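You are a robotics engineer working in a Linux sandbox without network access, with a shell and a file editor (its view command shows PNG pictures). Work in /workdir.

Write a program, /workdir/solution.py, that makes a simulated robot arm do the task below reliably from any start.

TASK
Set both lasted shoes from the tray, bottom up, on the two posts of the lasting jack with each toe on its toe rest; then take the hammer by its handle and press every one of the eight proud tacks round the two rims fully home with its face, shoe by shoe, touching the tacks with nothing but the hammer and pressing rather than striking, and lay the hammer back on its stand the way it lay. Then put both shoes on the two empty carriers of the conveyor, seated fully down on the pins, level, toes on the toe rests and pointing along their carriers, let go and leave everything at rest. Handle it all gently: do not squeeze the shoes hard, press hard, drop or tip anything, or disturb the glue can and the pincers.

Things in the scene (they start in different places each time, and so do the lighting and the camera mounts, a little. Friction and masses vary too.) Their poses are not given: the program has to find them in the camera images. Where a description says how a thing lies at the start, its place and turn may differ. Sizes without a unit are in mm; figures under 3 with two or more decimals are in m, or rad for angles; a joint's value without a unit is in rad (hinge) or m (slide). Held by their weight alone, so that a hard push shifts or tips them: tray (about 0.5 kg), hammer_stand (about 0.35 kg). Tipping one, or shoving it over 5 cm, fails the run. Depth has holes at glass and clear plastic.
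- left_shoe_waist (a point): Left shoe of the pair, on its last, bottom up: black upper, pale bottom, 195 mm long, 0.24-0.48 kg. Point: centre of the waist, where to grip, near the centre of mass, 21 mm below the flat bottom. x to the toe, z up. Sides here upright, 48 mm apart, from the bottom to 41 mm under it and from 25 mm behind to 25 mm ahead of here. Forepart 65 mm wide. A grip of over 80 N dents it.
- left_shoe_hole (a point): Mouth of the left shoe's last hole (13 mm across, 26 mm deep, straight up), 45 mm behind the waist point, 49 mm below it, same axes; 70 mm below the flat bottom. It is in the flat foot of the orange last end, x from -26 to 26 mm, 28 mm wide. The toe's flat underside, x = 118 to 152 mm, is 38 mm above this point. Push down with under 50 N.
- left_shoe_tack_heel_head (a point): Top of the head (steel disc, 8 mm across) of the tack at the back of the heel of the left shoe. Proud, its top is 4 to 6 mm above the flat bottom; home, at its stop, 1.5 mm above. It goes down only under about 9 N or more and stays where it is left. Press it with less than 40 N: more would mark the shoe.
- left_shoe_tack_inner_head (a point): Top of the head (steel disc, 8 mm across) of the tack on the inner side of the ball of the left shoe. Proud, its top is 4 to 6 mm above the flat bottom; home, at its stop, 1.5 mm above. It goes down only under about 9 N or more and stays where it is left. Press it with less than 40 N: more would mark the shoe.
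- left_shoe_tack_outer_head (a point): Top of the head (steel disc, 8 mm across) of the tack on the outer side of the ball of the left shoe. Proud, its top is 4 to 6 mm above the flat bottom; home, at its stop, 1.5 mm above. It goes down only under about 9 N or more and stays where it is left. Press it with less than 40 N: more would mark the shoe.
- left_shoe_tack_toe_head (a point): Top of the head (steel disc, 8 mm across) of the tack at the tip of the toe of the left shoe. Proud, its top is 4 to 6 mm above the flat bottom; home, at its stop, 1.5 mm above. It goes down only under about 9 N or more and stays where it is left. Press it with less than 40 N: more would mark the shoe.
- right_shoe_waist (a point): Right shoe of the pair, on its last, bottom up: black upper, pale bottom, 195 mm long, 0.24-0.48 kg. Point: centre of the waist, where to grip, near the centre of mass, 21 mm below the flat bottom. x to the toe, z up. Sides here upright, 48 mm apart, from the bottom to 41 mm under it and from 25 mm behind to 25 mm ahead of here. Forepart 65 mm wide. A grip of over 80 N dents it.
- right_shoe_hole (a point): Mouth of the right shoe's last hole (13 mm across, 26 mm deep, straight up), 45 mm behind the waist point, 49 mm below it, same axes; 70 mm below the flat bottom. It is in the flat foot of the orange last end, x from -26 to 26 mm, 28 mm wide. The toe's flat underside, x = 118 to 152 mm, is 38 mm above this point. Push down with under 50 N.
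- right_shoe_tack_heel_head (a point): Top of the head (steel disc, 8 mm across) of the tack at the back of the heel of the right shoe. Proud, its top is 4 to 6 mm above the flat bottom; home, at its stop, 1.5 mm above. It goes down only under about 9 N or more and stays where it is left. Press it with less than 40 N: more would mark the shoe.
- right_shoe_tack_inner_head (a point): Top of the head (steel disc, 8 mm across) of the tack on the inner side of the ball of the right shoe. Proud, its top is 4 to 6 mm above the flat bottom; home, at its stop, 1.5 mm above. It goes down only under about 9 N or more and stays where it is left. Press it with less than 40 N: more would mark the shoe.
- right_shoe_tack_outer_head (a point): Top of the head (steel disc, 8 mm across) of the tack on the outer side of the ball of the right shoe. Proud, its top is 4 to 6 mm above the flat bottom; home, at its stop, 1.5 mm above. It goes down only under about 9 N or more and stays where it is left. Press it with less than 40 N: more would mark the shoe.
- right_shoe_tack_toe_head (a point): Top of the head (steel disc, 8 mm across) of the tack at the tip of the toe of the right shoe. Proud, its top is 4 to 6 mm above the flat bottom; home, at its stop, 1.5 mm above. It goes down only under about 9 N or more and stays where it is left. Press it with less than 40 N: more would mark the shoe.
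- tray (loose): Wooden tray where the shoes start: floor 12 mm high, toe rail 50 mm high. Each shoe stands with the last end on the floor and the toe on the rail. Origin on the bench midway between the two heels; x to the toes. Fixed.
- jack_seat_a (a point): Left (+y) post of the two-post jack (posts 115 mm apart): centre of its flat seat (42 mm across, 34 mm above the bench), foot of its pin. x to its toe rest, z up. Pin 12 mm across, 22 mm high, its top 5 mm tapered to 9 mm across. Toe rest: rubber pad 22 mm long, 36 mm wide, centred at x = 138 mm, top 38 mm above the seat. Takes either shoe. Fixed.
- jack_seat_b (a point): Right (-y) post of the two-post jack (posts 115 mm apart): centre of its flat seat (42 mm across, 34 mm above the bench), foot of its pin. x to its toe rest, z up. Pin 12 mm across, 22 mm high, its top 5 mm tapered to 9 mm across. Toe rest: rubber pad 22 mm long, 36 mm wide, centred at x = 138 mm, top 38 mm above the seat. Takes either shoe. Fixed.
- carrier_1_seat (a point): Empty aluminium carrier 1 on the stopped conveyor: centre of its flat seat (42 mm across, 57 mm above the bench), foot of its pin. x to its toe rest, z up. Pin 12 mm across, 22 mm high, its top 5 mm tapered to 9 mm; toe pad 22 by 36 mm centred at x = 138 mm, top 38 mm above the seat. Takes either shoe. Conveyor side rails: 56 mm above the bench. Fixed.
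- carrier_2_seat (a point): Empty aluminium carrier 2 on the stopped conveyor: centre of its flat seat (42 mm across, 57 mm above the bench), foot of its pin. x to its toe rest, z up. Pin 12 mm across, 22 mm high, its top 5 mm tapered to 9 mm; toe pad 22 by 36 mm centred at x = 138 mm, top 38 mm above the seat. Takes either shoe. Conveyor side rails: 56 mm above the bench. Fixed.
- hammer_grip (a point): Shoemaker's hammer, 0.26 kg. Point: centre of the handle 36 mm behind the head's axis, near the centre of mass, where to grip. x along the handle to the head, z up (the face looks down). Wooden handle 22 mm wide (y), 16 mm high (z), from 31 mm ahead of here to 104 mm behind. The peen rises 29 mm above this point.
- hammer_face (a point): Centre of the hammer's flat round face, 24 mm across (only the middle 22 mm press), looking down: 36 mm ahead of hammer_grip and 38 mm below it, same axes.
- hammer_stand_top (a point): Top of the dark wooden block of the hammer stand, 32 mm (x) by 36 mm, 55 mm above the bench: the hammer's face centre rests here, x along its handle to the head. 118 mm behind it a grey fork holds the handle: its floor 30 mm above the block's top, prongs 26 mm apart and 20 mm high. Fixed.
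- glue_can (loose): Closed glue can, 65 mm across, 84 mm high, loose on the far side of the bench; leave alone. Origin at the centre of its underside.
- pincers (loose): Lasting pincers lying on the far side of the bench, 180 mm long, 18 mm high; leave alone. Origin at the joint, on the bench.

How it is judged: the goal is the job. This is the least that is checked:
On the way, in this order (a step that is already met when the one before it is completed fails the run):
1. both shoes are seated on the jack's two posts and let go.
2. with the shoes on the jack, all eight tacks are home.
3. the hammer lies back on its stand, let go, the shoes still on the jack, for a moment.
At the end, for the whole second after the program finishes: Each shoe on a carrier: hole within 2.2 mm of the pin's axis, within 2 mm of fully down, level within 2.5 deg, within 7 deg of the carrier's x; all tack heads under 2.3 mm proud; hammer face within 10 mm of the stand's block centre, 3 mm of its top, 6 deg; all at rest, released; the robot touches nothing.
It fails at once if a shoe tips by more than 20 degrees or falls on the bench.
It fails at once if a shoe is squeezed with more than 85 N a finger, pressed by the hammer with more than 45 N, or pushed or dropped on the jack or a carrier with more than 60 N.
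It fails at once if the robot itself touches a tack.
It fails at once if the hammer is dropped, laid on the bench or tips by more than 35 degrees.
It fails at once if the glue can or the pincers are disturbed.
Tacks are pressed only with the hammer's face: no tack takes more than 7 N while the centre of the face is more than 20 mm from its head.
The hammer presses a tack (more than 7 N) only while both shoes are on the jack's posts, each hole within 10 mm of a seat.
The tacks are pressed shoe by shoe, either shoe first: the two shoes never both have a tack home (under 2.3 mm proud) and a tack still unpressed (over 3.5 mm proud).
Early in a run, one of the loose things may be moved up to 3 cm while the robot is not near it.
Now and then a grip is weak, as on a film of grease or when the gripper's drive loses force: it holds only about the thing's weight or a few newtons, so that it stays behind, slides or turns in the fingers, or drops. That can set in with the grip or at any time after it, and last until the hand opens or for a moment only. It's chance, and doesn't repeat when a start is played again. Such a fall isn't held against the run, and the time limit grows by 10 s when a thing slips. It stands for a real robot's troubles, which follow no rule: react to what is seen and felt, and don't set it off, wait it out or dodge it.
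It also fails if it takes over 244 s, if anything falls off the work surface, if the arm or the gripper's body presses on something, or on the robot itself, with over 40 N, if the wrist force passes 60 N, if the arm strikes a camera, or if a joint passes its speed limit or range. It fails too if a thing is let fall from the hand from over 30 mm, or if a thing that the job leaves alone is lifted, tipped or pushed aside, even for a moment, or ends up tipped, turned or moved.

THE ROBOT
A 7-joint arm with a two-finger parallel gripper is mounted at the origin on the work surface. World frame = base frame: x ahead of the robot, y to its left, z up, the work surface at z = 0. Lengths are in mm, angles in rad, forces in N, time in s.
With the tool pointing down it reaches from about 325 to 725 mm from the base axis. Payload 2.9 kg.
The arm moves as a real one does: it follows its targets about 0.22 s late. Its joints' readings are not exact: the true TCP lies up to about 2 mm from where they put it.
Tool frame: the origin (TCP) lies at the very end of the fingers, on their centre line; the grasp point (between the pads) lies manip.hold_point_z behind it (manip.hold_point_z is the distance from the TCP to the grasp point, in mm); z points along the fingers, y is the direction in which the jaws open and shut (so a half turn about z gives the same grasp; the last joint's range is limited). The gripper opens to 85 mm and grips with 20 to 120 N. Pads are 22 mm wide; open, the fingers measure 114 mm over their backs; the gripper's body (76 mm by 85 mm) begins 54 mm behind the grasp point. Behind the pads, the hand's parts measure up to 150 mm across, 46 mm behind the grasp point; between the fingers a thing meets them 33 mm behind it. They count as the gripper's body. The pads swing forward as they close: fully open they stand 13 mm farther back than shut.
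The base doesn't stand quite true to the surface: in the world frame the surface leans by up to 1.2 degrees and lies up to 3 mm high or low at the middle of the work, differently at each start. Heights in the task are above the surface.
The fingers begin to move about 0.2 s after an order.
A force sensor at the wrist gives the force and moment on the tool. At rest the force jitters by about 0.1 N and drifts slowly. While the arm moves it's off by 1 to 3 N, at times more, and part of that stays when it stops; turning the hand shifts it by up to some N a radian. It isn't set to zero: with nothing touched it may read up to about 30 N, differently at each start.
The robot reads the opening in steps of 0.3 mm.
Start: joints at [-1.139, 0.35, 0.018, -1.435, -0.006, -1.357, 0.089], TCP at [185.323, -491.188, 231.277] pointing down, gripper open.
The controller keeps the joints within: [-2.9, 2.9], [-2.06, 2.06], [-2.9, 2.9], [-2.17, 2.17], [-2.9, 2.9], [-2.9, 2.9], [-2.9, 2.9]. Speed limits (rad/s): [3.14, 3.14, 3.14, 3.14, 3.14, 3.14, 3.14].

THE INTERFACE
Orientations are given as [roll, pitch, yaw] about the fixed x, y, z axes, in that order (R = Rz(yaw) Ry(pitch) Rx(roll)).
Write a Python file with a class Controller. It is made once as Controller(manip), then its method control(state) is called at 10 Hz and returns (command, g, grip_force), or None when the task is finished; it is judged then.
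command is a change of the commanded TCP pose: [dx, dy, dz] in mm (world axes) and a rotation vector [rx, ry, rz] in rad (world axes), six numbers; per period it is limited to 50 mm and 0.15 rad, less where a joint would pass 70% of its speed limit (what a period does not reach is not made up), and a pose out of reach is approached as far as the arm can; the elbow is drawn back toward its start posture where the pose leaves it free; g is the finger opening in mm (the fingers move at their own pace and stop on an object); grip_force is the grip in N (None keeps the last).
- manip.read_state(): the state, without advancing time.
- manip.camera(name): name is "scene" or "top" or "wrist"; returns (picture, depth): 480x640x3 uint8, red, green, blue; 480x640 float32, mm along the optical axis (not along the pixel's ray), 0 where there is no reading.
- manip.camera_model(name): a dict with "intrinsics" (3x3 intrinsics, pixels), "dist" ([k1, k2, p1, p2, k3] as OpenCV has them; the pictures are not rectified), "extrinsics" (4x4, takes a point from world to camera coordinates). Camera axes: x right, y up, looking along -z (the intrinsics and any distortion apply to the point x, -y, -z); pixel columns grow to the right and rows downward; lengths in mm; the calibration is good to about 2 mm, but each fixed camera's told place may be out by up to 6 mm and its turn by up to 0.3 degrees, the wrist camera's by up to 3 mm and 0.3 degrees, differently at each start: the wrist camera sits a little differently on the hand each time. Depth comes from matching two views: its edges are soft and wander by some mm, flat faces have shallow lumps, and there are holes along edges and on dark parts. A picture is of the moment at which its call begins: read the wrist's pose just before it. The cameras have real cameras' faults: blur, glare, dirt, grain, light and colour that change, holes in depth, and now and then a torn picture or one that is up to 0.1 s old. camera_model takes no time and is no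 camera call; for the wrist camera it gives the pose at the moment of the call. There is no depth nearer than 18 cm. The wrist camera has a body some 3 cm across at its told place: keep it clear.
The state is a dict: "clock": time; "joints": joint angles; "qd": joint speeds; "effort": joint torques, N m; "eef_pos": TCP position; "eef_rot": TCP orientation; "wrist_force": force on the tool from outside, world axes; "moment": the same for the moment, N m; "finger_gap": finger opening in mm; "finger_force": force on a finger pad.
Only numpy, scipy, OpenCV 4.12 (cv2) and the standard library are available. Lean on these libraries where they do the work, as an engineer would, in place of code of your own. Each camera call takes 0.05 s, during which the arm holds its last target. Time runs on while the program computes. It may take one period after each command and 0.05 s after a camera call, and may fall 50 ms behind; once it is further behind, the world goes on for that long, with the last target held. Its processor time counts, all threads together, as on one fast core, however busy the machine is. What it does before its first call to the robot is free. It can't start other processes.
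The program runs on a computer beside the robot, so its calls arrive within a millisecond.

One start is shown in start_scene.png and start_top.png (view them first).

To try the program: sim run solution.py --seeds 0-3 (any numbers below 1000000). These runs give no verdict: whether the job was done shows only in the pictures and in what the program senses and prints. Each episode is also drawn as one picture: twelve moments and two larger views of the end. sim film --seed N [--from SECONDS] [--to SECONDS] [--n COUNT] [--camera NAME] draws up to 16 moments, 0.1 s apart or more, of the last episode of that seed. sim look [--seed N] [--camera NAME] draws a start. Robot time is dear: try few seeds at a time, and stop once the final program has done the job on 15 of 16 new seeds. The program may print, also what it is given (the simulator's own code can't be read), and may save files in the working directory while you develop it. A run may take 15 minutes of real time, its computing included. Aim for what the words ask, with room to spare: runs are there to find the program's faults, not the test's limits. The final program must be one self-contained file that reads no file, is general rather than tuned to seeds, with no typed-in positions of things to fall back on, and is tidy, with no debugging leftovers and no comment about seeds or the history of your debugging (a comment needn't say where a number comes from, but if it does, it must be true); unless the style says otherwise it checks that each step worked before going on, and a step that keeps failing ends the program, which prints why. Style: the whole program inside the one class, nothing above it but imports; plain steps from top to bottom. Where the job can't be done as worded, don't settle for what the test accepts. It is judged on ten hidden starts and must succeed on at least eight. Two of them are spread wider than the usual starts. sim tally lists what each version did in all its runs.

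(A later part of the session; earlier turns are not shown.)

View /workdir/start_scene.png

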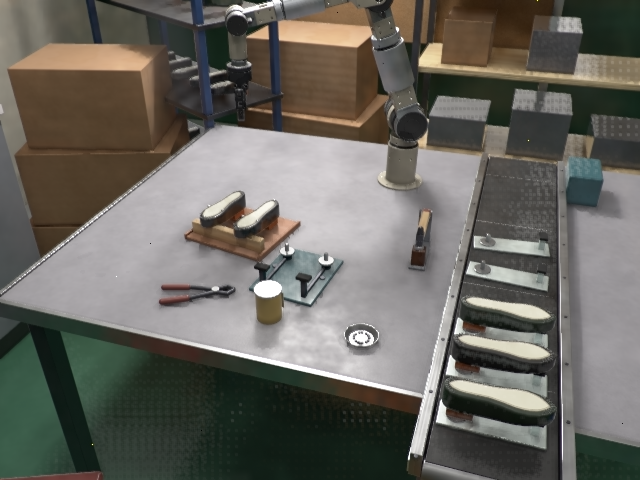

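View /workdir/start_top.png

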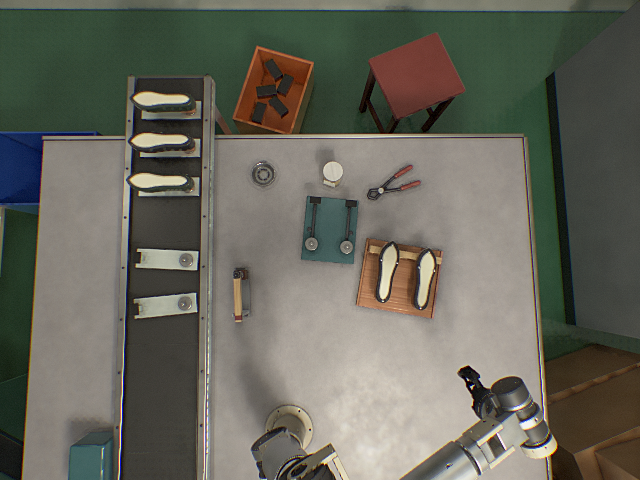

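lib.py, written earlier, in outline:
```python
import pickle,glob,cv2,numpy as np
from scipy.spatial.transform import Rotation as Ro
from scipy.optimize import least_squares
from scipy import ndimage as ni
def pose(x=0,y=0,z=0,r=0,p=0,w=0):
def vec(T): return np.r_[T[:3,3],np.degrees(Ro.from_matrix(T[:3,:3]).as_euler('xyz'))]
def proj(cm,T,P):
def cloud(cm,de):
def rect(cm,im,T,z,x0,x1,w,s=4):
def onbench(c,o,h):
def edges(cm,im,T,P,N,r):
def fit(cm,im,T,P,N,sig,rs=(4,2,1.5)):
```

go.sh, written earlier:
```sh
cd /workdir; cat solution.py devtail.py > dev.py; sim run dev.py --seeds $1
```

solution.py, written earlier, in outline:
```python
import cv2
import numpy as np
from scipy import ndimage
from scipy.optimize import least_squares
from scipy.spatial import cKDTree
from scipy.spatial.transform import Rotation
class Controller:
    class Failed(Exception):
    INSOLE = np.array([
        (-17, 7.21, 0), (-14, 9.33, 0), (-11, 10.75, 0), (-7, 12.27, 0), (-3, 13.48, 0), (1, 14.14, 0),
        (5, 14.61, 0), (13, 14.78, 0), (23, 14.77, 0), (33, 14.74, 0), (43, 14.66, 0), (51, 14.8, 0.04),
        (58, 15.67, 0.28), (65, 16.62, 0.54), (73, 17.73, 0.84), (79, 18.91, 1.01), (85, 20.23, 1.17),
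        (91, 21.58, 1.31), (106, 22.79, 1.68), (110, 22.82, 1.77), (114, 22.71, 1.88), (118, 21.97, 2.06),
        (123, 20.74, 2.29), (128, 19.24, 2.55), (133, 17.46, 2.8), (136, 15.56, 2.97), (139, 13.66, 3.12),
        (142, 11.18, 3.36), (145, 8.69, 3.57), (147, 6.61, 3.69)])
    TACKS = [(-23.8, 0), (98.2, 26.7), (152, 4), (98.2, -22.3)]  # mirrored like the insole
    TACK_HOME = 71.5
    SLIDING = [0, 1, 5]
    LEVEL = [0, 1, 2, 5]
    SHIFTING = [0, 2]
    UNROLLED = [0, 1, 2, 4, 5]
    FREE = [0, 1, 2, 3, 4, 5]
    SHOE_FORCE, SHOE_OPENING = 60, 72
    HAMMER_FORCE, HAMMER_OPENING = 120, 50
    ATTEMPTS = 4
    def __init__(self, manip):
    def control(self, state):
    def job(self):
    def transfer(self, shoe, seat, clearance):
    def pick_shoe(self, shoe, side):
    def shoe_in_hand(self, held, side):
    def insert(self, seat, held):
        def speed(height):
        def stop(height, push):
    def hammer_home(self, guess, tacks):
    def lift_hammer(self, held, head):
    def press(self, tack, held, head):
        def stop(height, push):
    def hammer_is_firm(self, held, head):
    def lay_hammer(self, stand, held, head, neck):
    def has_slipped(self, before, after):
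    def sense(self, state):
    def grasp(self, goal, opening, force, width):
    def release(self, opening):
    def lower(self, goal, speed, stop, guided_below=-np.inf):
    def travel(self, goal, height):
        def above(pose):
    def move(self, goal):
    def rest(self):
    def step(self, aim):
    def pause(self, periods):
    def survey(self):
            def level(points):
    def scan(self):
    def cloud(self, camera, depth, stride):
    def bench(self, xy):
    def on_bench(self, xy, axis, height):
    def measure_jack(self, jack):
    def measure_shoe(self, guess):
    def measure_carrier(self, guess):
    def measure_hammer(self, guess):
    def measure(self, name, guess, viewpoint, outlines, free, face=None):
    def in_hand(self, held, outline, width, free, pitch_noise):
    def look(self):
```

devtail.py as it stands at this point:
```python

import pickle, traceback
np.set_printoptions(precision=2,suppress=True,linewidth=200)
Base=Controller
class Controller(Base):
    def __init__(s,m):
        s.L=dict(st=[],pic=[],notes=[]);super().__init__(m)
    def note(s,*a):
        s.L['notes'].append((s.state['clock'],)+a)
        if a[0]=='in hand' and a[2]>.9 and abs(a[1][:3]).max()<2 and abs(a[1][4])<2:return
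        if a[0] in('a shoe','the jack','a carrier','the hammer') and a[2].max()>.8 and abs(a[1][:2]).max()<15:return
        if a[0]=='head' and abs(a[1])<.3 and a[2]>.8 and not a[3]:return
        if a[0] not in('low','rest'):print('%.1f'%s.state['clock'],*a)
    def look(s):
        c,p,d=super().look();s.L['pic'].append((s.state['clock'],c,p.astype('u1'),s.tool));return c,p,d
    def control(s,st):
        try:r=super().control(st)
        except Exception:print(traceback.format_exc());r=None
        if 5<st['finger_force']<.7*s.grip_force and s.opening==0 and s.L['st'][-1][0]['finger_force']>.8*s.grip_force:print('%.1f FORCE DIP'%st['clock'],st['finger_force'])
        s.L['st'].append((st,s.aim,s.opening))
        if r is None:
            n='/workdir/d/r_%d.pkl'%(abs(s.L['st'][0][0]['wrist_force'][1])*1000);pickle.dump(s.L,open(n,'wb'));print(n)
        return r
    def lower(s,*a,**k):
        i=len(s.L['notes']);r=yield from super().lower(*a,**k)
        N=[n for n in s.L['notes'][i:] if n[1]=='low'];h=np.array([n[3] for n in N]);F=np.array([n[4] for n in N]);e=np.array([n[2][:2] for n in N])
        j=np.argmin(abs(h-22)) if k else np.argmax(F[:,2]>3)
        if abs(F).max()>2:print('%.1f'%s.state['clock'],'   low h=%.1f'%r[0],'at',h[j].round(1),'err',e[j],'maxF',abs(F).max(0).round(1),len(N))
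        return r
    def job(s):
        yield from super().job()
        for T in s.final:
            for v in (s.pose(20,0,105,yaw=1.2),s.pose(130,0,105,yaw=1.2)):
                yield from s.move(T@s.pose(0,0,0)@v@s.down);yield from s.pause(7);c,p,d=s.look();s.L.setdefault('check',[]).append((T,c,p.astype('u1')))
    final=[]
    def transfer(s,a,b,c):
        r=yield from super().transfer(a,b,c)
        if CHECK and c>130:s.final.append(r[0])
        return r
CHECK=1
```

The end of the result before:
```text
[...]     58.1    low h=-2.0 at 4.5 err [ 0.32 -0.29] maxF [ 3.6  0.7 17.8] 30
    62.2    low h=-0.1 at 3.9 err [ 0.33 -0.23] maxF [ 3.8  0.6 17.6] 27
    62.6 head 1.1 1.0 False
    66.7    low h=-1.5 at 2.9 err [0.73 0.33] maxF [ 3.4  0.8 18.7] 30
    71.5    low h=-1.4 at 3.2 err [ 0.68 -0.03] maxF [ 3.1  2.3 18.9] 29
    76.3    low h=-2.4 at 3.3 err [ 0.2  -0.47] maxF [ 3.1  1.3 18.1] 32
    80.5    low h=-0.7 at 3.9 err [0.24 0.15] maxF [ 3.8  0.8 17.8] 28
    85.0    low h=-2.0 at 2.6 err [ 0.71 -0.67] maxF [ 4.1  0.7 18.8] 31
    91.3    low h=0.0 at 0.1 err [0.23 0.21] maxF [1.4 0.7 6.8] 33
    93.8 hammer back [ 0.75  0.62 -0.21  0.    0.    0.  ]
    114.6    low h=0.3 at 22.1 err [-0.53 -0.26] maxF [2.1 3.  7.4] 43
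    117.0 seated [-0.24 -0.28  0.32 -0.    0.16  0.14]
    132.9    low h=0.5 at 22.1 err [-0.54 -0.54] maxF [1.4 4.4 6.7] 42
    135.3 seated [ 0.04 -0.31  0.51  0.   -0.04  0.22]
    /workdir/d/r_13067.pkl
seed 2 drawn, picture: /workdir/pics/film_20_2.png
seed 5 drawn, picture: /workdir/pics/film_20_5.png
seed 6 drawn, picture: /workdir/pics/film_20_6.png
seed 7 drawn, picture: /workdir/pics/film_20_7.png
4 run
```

```bash
cd /workdir; cat > tk.py <<'E'
from lib import *
import sys
from solution import Controller
class M: hold_point_z=18.7
c=Controller(M());rows=[]
for f in sys.argv[1:]:
    L=pickle.load(open(f,'rb'));row=[]
    V=L['check']
    for T,cm,im in V:
        v=(cm,im.astype('f'));s,(T1,sh)=max(((s,c.fit(v,T,c.insoles[s],c.LEVEL,(4,2,1.5))) for s in(1,-1)),key=lambda r:r[1][1])
        for x,y in c.TACKS:
            Tt=T1@pose(x,s*y);u=proj(cm,Tt,np.array([[0,0,71.5]]))[0]
            if not(20<u[0]<620 and 20<u[1]<460):continue
            r=rect(cm,im,Tt,71.5,-8,8,8,9)[...,::-1].copy();cv2.circle(r,(72,72),36,(0,255,0),1)
            cam=np.linalg.inv(cm['extrinsics']@Tt)[:3,3];d=-cam[:2]*2.5/(cam[2]-74);cv2.drawMarker(r,(int(72-9*d[1]),int(72-9*d[0])),(0,0,255),0,6);cv2.drawMarker(r,(72,72),(0,255,0),0,6);row.append(r)
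    row=(row+[row[0]*0]*13)[:13];rows.append(np.hstack(row))
cv2.imwrite('o.png',np.vstack(rows))
E
python3 tk.py d/r_5132.pkl d/r_16496.pkl d/r_18594.pkl d/r_13067.pkl
```

View /workdir/o.png

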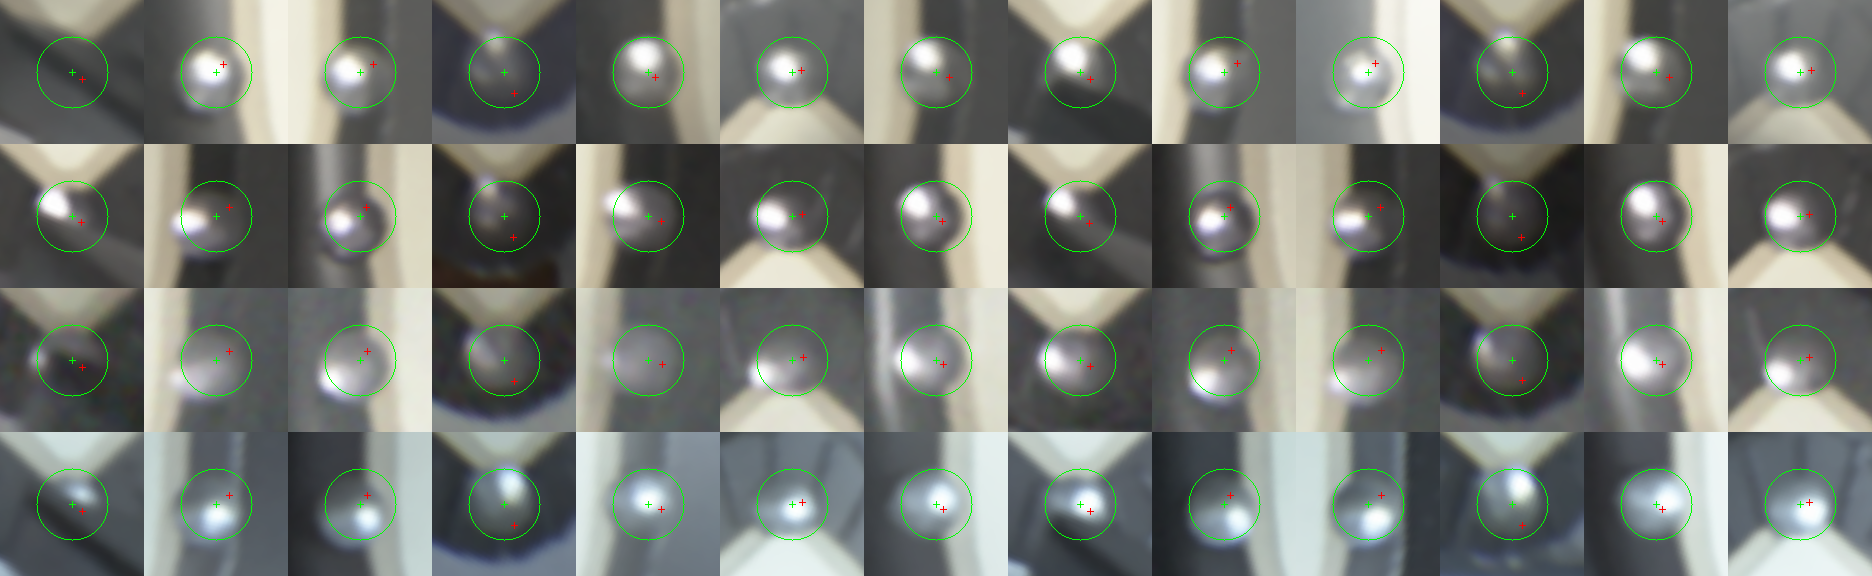

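```bash
cd /workdir; python3 - <<'E'
s=open('/workdir/devtail.py').read()
s=s.replace("CHECK=1","CHECK=0")
s=s.replace("        if abs(F).max()>2:print","""        if s.grip_force>100 and F[-1,2]>16 and len(s.L.setdefault('peak',[]))<4:
            c,p,d=s.look();s.L['peak'].append((c,p.astype('u1'),s.jacked))
        if s.grip_force>100 and 17<F[-1,2]<22 and -3.6<r[0]<1:return r
        if s.grip_force<100 and abs(F).max()<11 and abs(r[0])<1.6 and abs(F[:,:2]).max()<6:return r
        if abs(F).max()>2:print""")
s=s.replace("        if CHECK and","        if not hasattr(s,'jacked'):s.jacked=r\n        if CHECK and")
s=s.replace("abs(a[1][:3]).max()<2 and","abs(a[1][:3]).max()<2.6 and").replace("a[2].max()>.8 and","a[2].max()>.66 and")
open('/workdir/devtail.py','w').write(s)
E
sh go.sh 8-15
```

```text
seed 8: ran (142.94 s, 0.14 s of it while the program computed)
  peaks (forces smoothed over 0.04 s; joint_speed as a share of its limit): {'wrist_N': 19.51, 'joint_speed': 0.37}
  printed:
    0.0 survey 2 1 [ 1.12  1.75 12.25 12.63] [1.28 1.32]
    6.7 mount [ 1.42 -0.77]
    24.4 seated [ 0.21 -0.1   0.18 -0.    0.2  -0.02]
    42.2 seated [-0.08 -0.12  0.22  0.    0.26  0.08]
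    47.3 FORCE DIP 83.71459007263184
    50.2 hammer back [-0.03  0.2   0.05  0.    0.   -0.03]
    96.8    low h=0.1 at 0.1 err [0.24 0.11] maxF [1.4 0.7 6.7] 33
    99.3 hammer back [0.92 0.18 0.08 0.   0.   0.03]
    122.4 seated [-0.4  -0.52  0.22 -0.    0.06 -0.1 ]
    141.1 seated [-0.11 -0.16  0.38 -0.   -0.01  0.13]
    /workdir/d/r_758.pkl
seed 9: ran (146.38 s, 0.08 s of it while the program computed)
  peaks (forces smoothed over 0.04 s; joint_speed as a share of its limit): {'wrist_N': 18.11, 'joint_speed': 0.38}
  printed:
    0.0 survey 2 1 [ 0.89  1.05 12.08 12.56] [1.16 4.16]
    6.9 mount [ 0.16 -2.72]
    24.9 seated [0.53 0.2  0.43 0.   0.03 0.08]
    43.5 seated [ 0.48  0.37  0.42  0.   -0.08  0.02]
    48.5 FORCE DIP 45.37892997264862
    51.2 hammer back [-0.21  0.3  -0.04 -0.    0.    0.04]
    97.7    low h=-0.0 at 0.0 err [0.56 0.41] maxF [1.7 0.8 7.8] 34
    100.2 hammer back [ 1.11  0.6  -0.05  0.    0.    0.19]
    103.2 a carrier [-8.82  5.55  6.49  0.    0.    0.75] [0.66]
    105.4 a carrier [-4.4   4.61  6.56  0.    0.    2.01] [0.55]
    106.6 a carrier [-4.53  4.58  6.55  0.    0.    1.99] [0.54]
    107.8 a carrier [-4.73  4.67  6.52  0.    0.    1.97] [0.57]
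    126.3 seated [ 0.45 -0.21 -0.81 -0.   -0.4   0.05]
    144.5 seated [ 0.69 -0.37 -0.65 -0.   -0.16  0.07]
    /workdir/d/r_4885.pkl
seed 10: ran (136.64 s, 0.09 s of it while the program computed)
  peaks (forces smoothed over 0.04 s; joint_speed as a share of its limit): {'wrist_N': 20.22, 'joint_speed': 0.39}
  printed:
    0.0 survey 2 1 [ 0.9   2.27 12.32 12.7 ] [2.8  4.33]
    6.5 mount [2.33 0.8 ]
    24.4 seated [ 0.05  0.11  0.36 -0.   -0.04  0.03]
    42.9 seated [-0.35  0.35  0.75  0.    0.06 -0.04]
    90.7    low h=0.0 at 0.0 err [0.09 0.06] maxF [1.7 0.6 4.8] 34
    93.2 hammer back [ 1.04  0.37 -0.09 -0.    0.   -0.12]
    116.4 seated [ 0.19 -0.85  0.16 -0.   -0.03  0.02]
    134.8 seated [ 0.11 -0.74  0.14 -0.    0.07  0.13]
    /workdir/d/r_24208.pkl
seed 11: ran (38.18 s, 0.38 s of it while the program computed)
  peaks (forces smoothed over 0.04 s; joint_speed as a share of its limit): {'wrist_N': 12.08, 'joint_speed': 0.37}
  printed:
    0.0 survey 2 1 [ 2.19  2.47 12.49 12.59] [1.4 1.9]
    6.4 mount [ 3.05 -2.81]
    12.5 in hand [-5.67  0.   14.03 -0.    6.64  0.  ] 0.92 2 47.3 64
    16.1 seated [-199.34 -218.4   -22.59    0.      0.09  -33.87]
    19.4 in hand [-6.12 -0.   14.26 -0.    6.63 -0.  ] 0.84 10 47.3 64
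    23.1 seated [-198.61 -218.99  -22.5     0.      0.13  -33.86]
    26.4 in hand [-5.85 -0.   13.7   0.    6.38  0.  ] 0.84 10 47.3 64
    30.1 seated [-197.69 -219.31  -22.51    0.      0.09  -33.81]
    33.4 in hand [-6.27 -0.   14.17 -0.    6.71 -0.  ] 0.87 10 47.3 64
    34.4    low h=5.5 at 7.4 err [-0.58  0.28] maxF [2.4 1.2 8.2] 9
    36.8 seated [-195.23 -222.05  -22.55    0.      0.09  -33.45]
    Stopped: a shoe could not be seated
    /workdir/d/r_6937.pkl
seed 12: ran (143.19 s, 0.14 s of it while the program computed)
  peaks (forces smoothed over 0.04 s; joint_speed as a share of its limit): {'wrist_N': 17.17, 'joint_speed': 0.37}
  printed:
    0.0 survey 2 1 [ 2.14  4.11 12.17 12.55] [1.98 2.66]
    6.5 mount [-0.5  -0.43]
    24.6 seated [ 0.21 -0.29 -0.13  0.    0.17  0.19]
    43.0 seated [ 0.45 -0.22  0.37  0.    0.08  0.02]
    95.0    low h=0.0 at 0.0 err [0.6  0.09] maxF [0.9 0.6 5.3] 33
    97.5 hammer back [ 0.88 -0.17  0.05  0.    0.    0.24]
    100.5 a carrier [-3.45  0.71 -0.15 -0.    0.   -0.3 ] [0.58]
    102.6 a carrier [-4.7   1.    0.26 -0.    0.    0.21] [0.64]
    121.5 seated [ 1.19 -0.75  0.84 -0.   -0.19  0.28]
    141.3 seated [ 0.17 -0.75  1.17  0.    0.02  0.47]
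    /workdir/d/r_18211.pkl
seed 13: ran (142.98 s, 0.08 s of it while the program computed)
  peaks (forces smoothed over 0.04 s; joint_speed as a share of its limit): {'wrist_N': 17.24, 'joint_speed': 0.36}
  printed:
    0.0 survey 2 1 [ 1.34  1.76 11.62 12.08] [1.84 4.39]
    6.9 mount [ 0.22 -3.14]
    12.3 FORCE DIP 23.694323301315308
    14.9 seated [ -69.25 -265.09  -21.44    0.      0.09  -13.41]
    29.7 seated [ 0.42 -0.16  0.27  0.    0.12  0.04]
    47.5 seated [ 0.59 -0.26  0.4  -0.    0.04 -0.  ]
    96.6    low h=0.0 at 0.0 err [0.68 0.09] maxF [1.8 0.7 8.8] 33
    99.1 hammer back [ 0.82  0.31 -0.07  0.    0.   -0.17]
    102.1 a carrier [-1.7  -1.66 -1.58  0.    0.    2.89] [0.64]
    104.2 a carrier [-1.9   4.15 -1.08  0.    0.    1.34] [0.62]
    122.7 seated [ 0.31  0.02 -0.2   0.   -0.31  0.07]
    141.1 seated [ 0.29 -0.75 -0.07  0.   -0.22  0.17]
    /workdir/d/r_31954.pkl
seed 14: ran (146.08 s, 0.18 s of it while the program computed)
  peaks (forces smoothed over 0.04 s; joint_speed as a share of its limit): {'wrist_N': 18.22, 'joint_speed': 0.38}
  printed:
    0.0 survey 2 1 [ 1.86  2.28 12.5  12.64] [1.3  2.37]
    6.4 mount [ 1.62 -1.4 ]
    24.1 seated [ 0.23 -0.34  0.26 -0.    0.    0.15]
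    32.6 seated [-143.37 -294.27  -22.21    0.     -0.05  -13.93]
    47.6 seated [ 0.22 -0.14  0.2  -0.   -0.05  0.07]
    98.4    low h=0.0 at 0.0 err [ 0.49 -0.01] maxF [1.  0.4 6.1] 34
    100.9 hammer back [ 1.03 -0.28  0.02  0.    0.    0.11]
    117.5 in hand [ 0.41  0.   -1.1   0.   -0.52 -0.  ] 0.89 10 47.3 63
    124.6 seated [ 0.65 -0.25 -1.08  0.   -0.24  0.31]
    144.2 seated [ 0.22  0.08 -0.86 -0.   -0.22  0.09]
    /workdir/d/r_6935.pkl
seed 15: ran (140.04 s, 0.09 s of it while the program computed)
  peaks (forces smoothed over 0.04 s; joint_speed as a share of its limit): {'wrist_N': 17.8, 'joint_speed': 0.36}
  printed:
    0.0 survey 2 1 [ 1.51  2.62 12.13 12.22] [1.38 1.64]
    6.5 mount [0.6  1.51]
    24.4 seated [-0.5  -0.02  0.29  0.    0.19 -0.03]
    42.8 seated [-0.33  0.13  0.73  0.    0.16 -0.04]
    92.5    low h=0.0 at 0.1 err [ 0.58 -0.08] maxF [1.4 0.4 8.4] 34
    95.0 hammer back [ 1.19 -0.02  0.09  0.    0.   -0.27]
    97.9 a carrier [-1.13  4.25 -0.49  0.    0.   -2.44] [0.58]
    100.1 a carrier [-2.5  -1.77 -1.04  0.    0.    0.95] [0.63]
    118.6 seated [-0.3   0.08  0.2   0.    0.24  0.  ]
    138.2 seated [ 0.04 -0.12  0.44 -0.    0.21  0.14]
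    /workdir/d/r_2832.pkl
seed 8 drawn, picture: /workdir/pics/film_28_8.png
seed 9 drawn, picture: /workdir/pics/film_28_9.png
seed 10 drawn, picture: /workdir/pics/film_28_10.png
seed 11 drawn, picture: /workdir/pics/film_28_11.png
seed 12 drawn, picture: /workdir/pics/film_28_12.png
seed 13 drawn, picture: /workdir/pics/film_28_13.png
seed 14 drawn, picture: /workdir/pics/film_28_14.png
seed 15 drawn, picture: /workdir/pics/film_28_15.png
8 run
```

```bash
cd /workdir; cat > v10.py <<'E'
from lib import *
from solution import Controller
class M: hold_point_z=18.7
c=Controller(M());O=[]
def draw(v,T,o,r=1.5):
    im=v[1].astype('u1')[...,::-1].copy();e,cl,_=c.edges(v,T,o,r)
    for p,a,b in zip(proj(v[0],T,o[0]),e,cl):cv2.circle(im,tuple(np.rint(p).astype(int)),2,(255,0,0) if not b else (0,255,0) if abs(a)<.55 else (0,0,255),-1)
    return im,e
def pic(f,t):
    L=pickle.load(open(f,'rb'));p=min(L['pic'],key=lambda p:abs(p[0]-t));return (p[1],p[2].astype('f')),p[3]
for f,t in(('d/r_6937.pkl',12.5),('d/r_6937.pkl',19.2),('d/r_6935.pkl',117.3)):
    v,tool=pic(f,t);T=tool@np.linalg.inv(c.shoe_grip)
    s,(T1,sh)=max(((s,c.fit(v,T,c.insoles[s],c.LEVEL,(2,1.5,1))) for s in(1,-1)),key=lambda r:r[1][1]);print(c.offset(T,T1),sh);O.append(draw(v,T1,c.insoles[s])[0])
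for f,t in(('d/r_4885.pkl',105.4),('d/r_18211.pkl',100.5),('d/r_2832.pkl',97.9)):
    v,tool=pic(f,t);T=tool@np.linalg.inv(pose(35,0,95)@c.down);T=c.search(v,T,c.carrier)
    T1,sh=c.fit(v,T,c.carrier,c.LEVEL,(5,3,1.5));im,e=draw(v,T1,c.carrier);O.append(im);P,N,_=c.carrier
    print(c.offset(T,T1),sh,np.array([np.median(e[(P[:,2]==zz)&(N@d>.9)]) for zz in (-4,38) for d in ([1,0,0],[-1,0,0],[0,1,0],[0,-1,0])]))
cv2.imwrite('o.png',np.vstack([np.hstack(O[:3]),np.hstack(O[3:])]))
for f in('d/r_758.pkl','d/r_24208.pkl','d/r_31954.pkl'):
  for cm,im,(T,s) in pickle.load(open(f,'rb'))['peak']:
    T1,sh=c.fit((cm,im.astype('f')),T,c.insoles[s],c.FREE,(4,3,2,1.5,1));print(c.offset(T,T1),round(sh,2))
E
python3 v10.py
```

View /workdir/o.png

```text
[0.05 0.57 0.26 0.   0.   0.02] 0.85
[-0.16  0.64 -0.03 -0.    0.   -0.06] 0.825
[-0.13 -0.46  2.59  0.    0.   -0.32] 0.7631578947368421
[ 5.03  1.18  4.28  0.    0.   -0.14] 0.8705882352941177 [-0.4  0.1 -0.3 -0.1  0.1 -0.3  0.2 -0.3]
[ 2.3   0.95  1.34  0.    0.   -0.46] 0.6547619047619048 [-1.5   0.15 -0.7  -0.3   0.1   0.6   0.5   0.  ]
[ 0.48  0.41 -0.6   0.    0.   -0.15] 0.6190476190476191 [-0.5   0.1  -0.6  -0.5   0.1  -0.75  0.3   0.  ]
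[ 0.23  4.69  0.69  3.99 -0.73  0.05] 0.86
[ 2.06 -1.87 -3.24  3.47 -2.4   1.03] 0.67
[ 24.75  72.41 110.84  49.86  -8.51  -5.09] 0.55
[ 24.33   8.67 -15.55   8.04 -19.7    5.77] 0.56
[ 2.12  7.19  1.3   5.97 -2.36  0.33] 0.86
[-6.19  4.01 14.79 -4.27  6.77 -2.91] 0.69
[-14.07  37.74  76.64  28.93  25.08  -0.73] 0.27
[ 21.26  -8.05 -21.22  -8.19 -16.06  -2.02] 0.53
[-0.44 -4.45 -1.21 -3.59 -0.08 -0.03] 0.93
[-12.3  -24.42  40.46 -19.79  13.38  -0.69] 0.47
[-9.37 36.1  60.45 17.27 19.95 -6.52] 0.53
[-9.41 17.35 37.3   6.39 20.44 -4.67] 0.63
```

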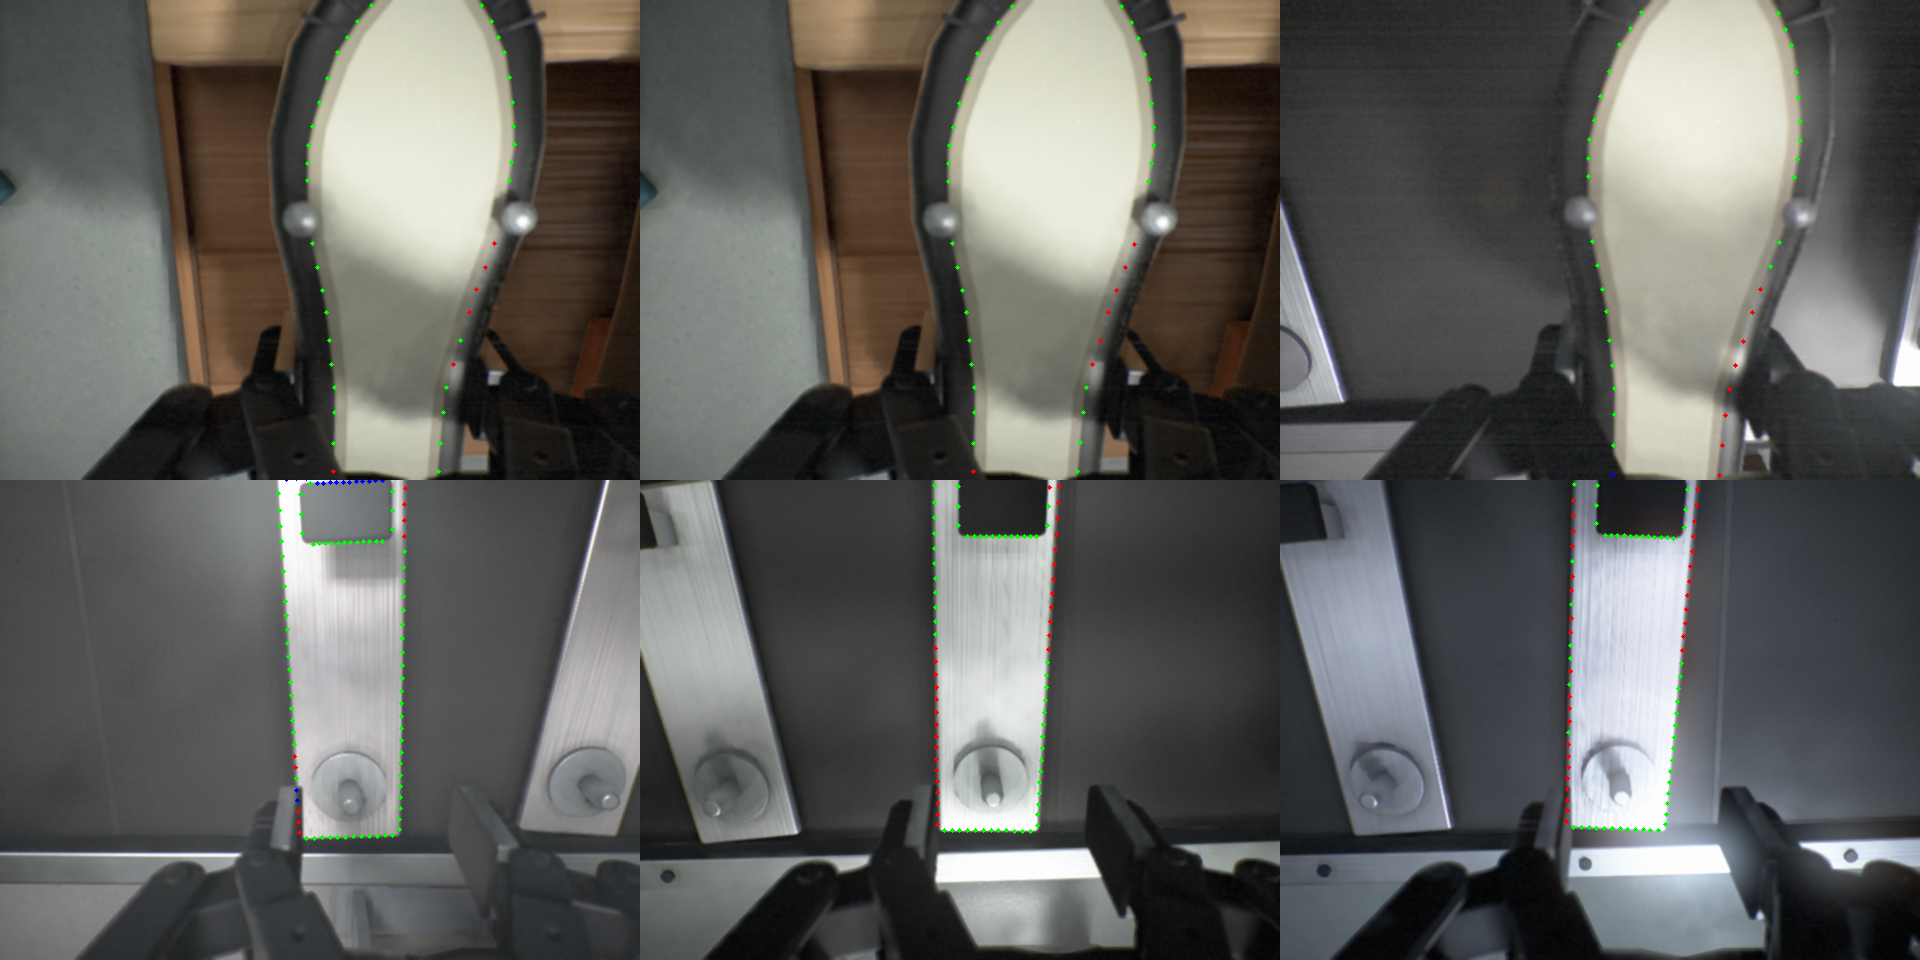

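```bash
cd /workdir; cat > v11.py <<'E'
from lib import *
from solution import Controller
class M: hold_point_z=18.7
c=Controller(M());mixes=[(1/3,1/3,1/3),(.7,.7,-.7),(1,1,-1.4),(1,1,-1.7),(1.5,0,-1)];R={'in hand':[],'a shoe':[]}
for f in sorted(glob.glob('d/r_*.pkl')):
    L=pickle.load(open(f,'rb'));seen=set()
    for n in L['notes']:
        if n[1] not in R:continue
        t,cm,im,tool=min(L['pic'],key=lambda p:abs(p[0]-n[0]))
        gap=min(L['st'],key=lambda s:abs(s[0]['clock']-t))[0]['finger_gap']
        if t in seen or gap<40:continue
        seen.add(t);v=(cm,im.astype('f'));o=[]
        if n[1]=='in hand':T=tool@np.linalg.inv(c.shoe_grip)
        else:
            if len(seen)%3:continue
            T=c.search(v,tool@np.linalg.inv(pose(57,0,125)@c.down),c.insoles[1])
        s,(T,sh)=max(((s,c.fit(v,T,c.insoles[s],c.LEVEL,(3,2,1.5,1))) for s in(1,-1)),key=lambda r:r[1][1]);P,N,_=c.insoles[s]
        for m in mixes:
            ol=(P,N,np.tile(m,(len(P),1)));T1,sh=c.fit(v,T,ol,c.UNROLLED,(2,1.5,1));T2,_=c.fit(v,T,ol,c.LEVEL,(2,1.5,1));o.append(np.r_[sh,c.offset(T,T1)[[0,2,4]],c.offset(T,T2)[:3]])
        R[n[1]].append(o)
for k,r in R.items():
    r=np.array(r);print(k,len(r))
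    for i,m in enumerate(mixes):print(np.array(m),'share',np.percentile(r[:,i,0],[0,2,10,50]),'mean',r[:,i,1:].mean(0),'sd',r[:,i,1:].std(0),'maxpitch',abs(r[:,i,3]).max().round(1))
E
python3 v11.py
cat > drop.py <<'E'
B2=Controller
class Controller(B2):
    def control(s,st):
        r=super().control(st)
        if r is None:return r
        if s.opening==0 and not hasattr(s,'p0') and st['finger_force']>50:s.p0=np.array(st['eef_pos'])
        if hasattr(s,'p0') and not hasattr(s,'td') and np.linalg.norm((st['eef_pos']-s.p0)[:2])>15+(abs(s.L['st'][0][0]['wrist_force'][1])*1000)%150:s.td=st['clock']
        if hasattr(s,'td'):
            if st['clock']>s.td+1.7:return None
            return r[0],51,r[2]
        return r
E
cat solution.py devtail.py drop.py > dev2.py; sim run dev2.py --seeds 0,3,4,10 | grep -v '^    '
```

```text
in hand 193
[0.33 0.33 0.33] share [0.82 0.87 0.95 0.97] mean [ 0.33 -0.56 -0.36 -0.    0.    0.  ] sd [0.42 0.71 0.44 0.02 0.02 0.02] maxpitch 2.4
[ 0.7  0.7 -0.7] share [0.85 0.9  0.97 0.97] mean [ 0.38 -0.23 -0.34  0.07  0.01  0.3 ] sd [0.4  0.67 0.42 0.03 0.03 0.05] maxpitch 2.4
[ 1.   1.  -1.4] share [0.92 0.94 0.97 0.97] mean [ 0.38 -0.02 -0.31  0.1   0.02  0.46] sd [0.4  0.69 0.42 0.04 0.05 0.09] maxpitch 2.5
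[ 1.   1.  -1.7] share [0.92 0.94 0.97 0.97] mean [ 0.39  0.21 -0.29  0.13  0.04  0.66] sd [0.41 0.71 0.42 0.05 0.09 0.14] maxpitch 2.7
[ 1.5  0.  -1. ] share [0.92 0.94 0.97 0.97] mean [ 0.38  0.02 -0.31  0.1   0.02  0.49] sd [0.41 0.71 0.42 0.04 0.05 0.09] maxpitch 2.6
a shoe 36
[0.33 0.33 0.33] share [0.57 0.58 0.6  1.  ] mean [ 0.25  0.08 -0.19  0.1   0.01  0.12] sd [1.42 0.44 1.11 0.41 0.05 0.49] maxpitch 4.2
[ 0.7  0.7 -0.7] share [0.57 0.57 0.62 1.  ] mean [ 0.3   0.42 -0.15  0.19  0.01  0.49] sd [1.04 0.28 0.89 0.23 0.04 0.31] maxpitch 4.6
[ 1.   1.  -1.4] share [0.52 0.53 0.61 1.  ] mean [ 0.64  0.67 -0.36  0.28  0.03  0.73] sd [1.06 0.37 0.87 0.29 0.06 0.38] maxpitch 4.6
[ 1.   1.  -1.7] share [0.53 0.57 0.62 1.  ] mean [ 1.37  1.01 -0.97  0.42  0.05  1.06] sd [2.77 0.53 2.45 0.53 0.08 0.61] maxpitch 10.4
[ 1.5  0.  -1. ] share [0.5  0.55 0.6  1.  ] mean [ 0.67  0.71 -0.4   0.27  0.03  0.74] sd [1.25 0.44 1.17 0.25 0.06 0.33] maxpitch 5.6
seed 0: ran (17.98 s, 0.08 s of it while the program computed)
  peaks (forces smoothed over 0.04 s; joint_speed as a share of its limit): {'wrist_N': 5.58, 'joint_speed': 0.36}
  printed:
seed 3: ran (18.09 s, 0.09 s of it while the program computed)
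  peaks (forces smoothed over 0.04 s; joint_speed as a share of its limit): {'wrist_N': 6.35, 'joint_speed': 0.37}
  printed:
seed 4: ran (18.27 s, 0.07 s of it while the program computed)
  peaks (forces smoothed over 0.04 s; joint_speed as a share of its limit): {'wrist_N': 5.34, 'joint_speed': 0.38}
  printed:
seed 10: ran (18.29 s, 0.09 s of it while the program computed)
  peaks (forces smoothed over 0.04 s; joint_speed as a share of its limit): {'wrist_N': 6.11, 'joint_speed': 0.39}
  printed:
seed 0 drawn, picture: /workdir/pics/film_32_0.png
seed 3 drawn, picture: /workdir/pics/film_32_3.png
seed 4 drawn, picture: /workdir/pics/film_32_4.png
seed 10 drawn, picture: /workdir/pics/film_32_10.png
4 run
```

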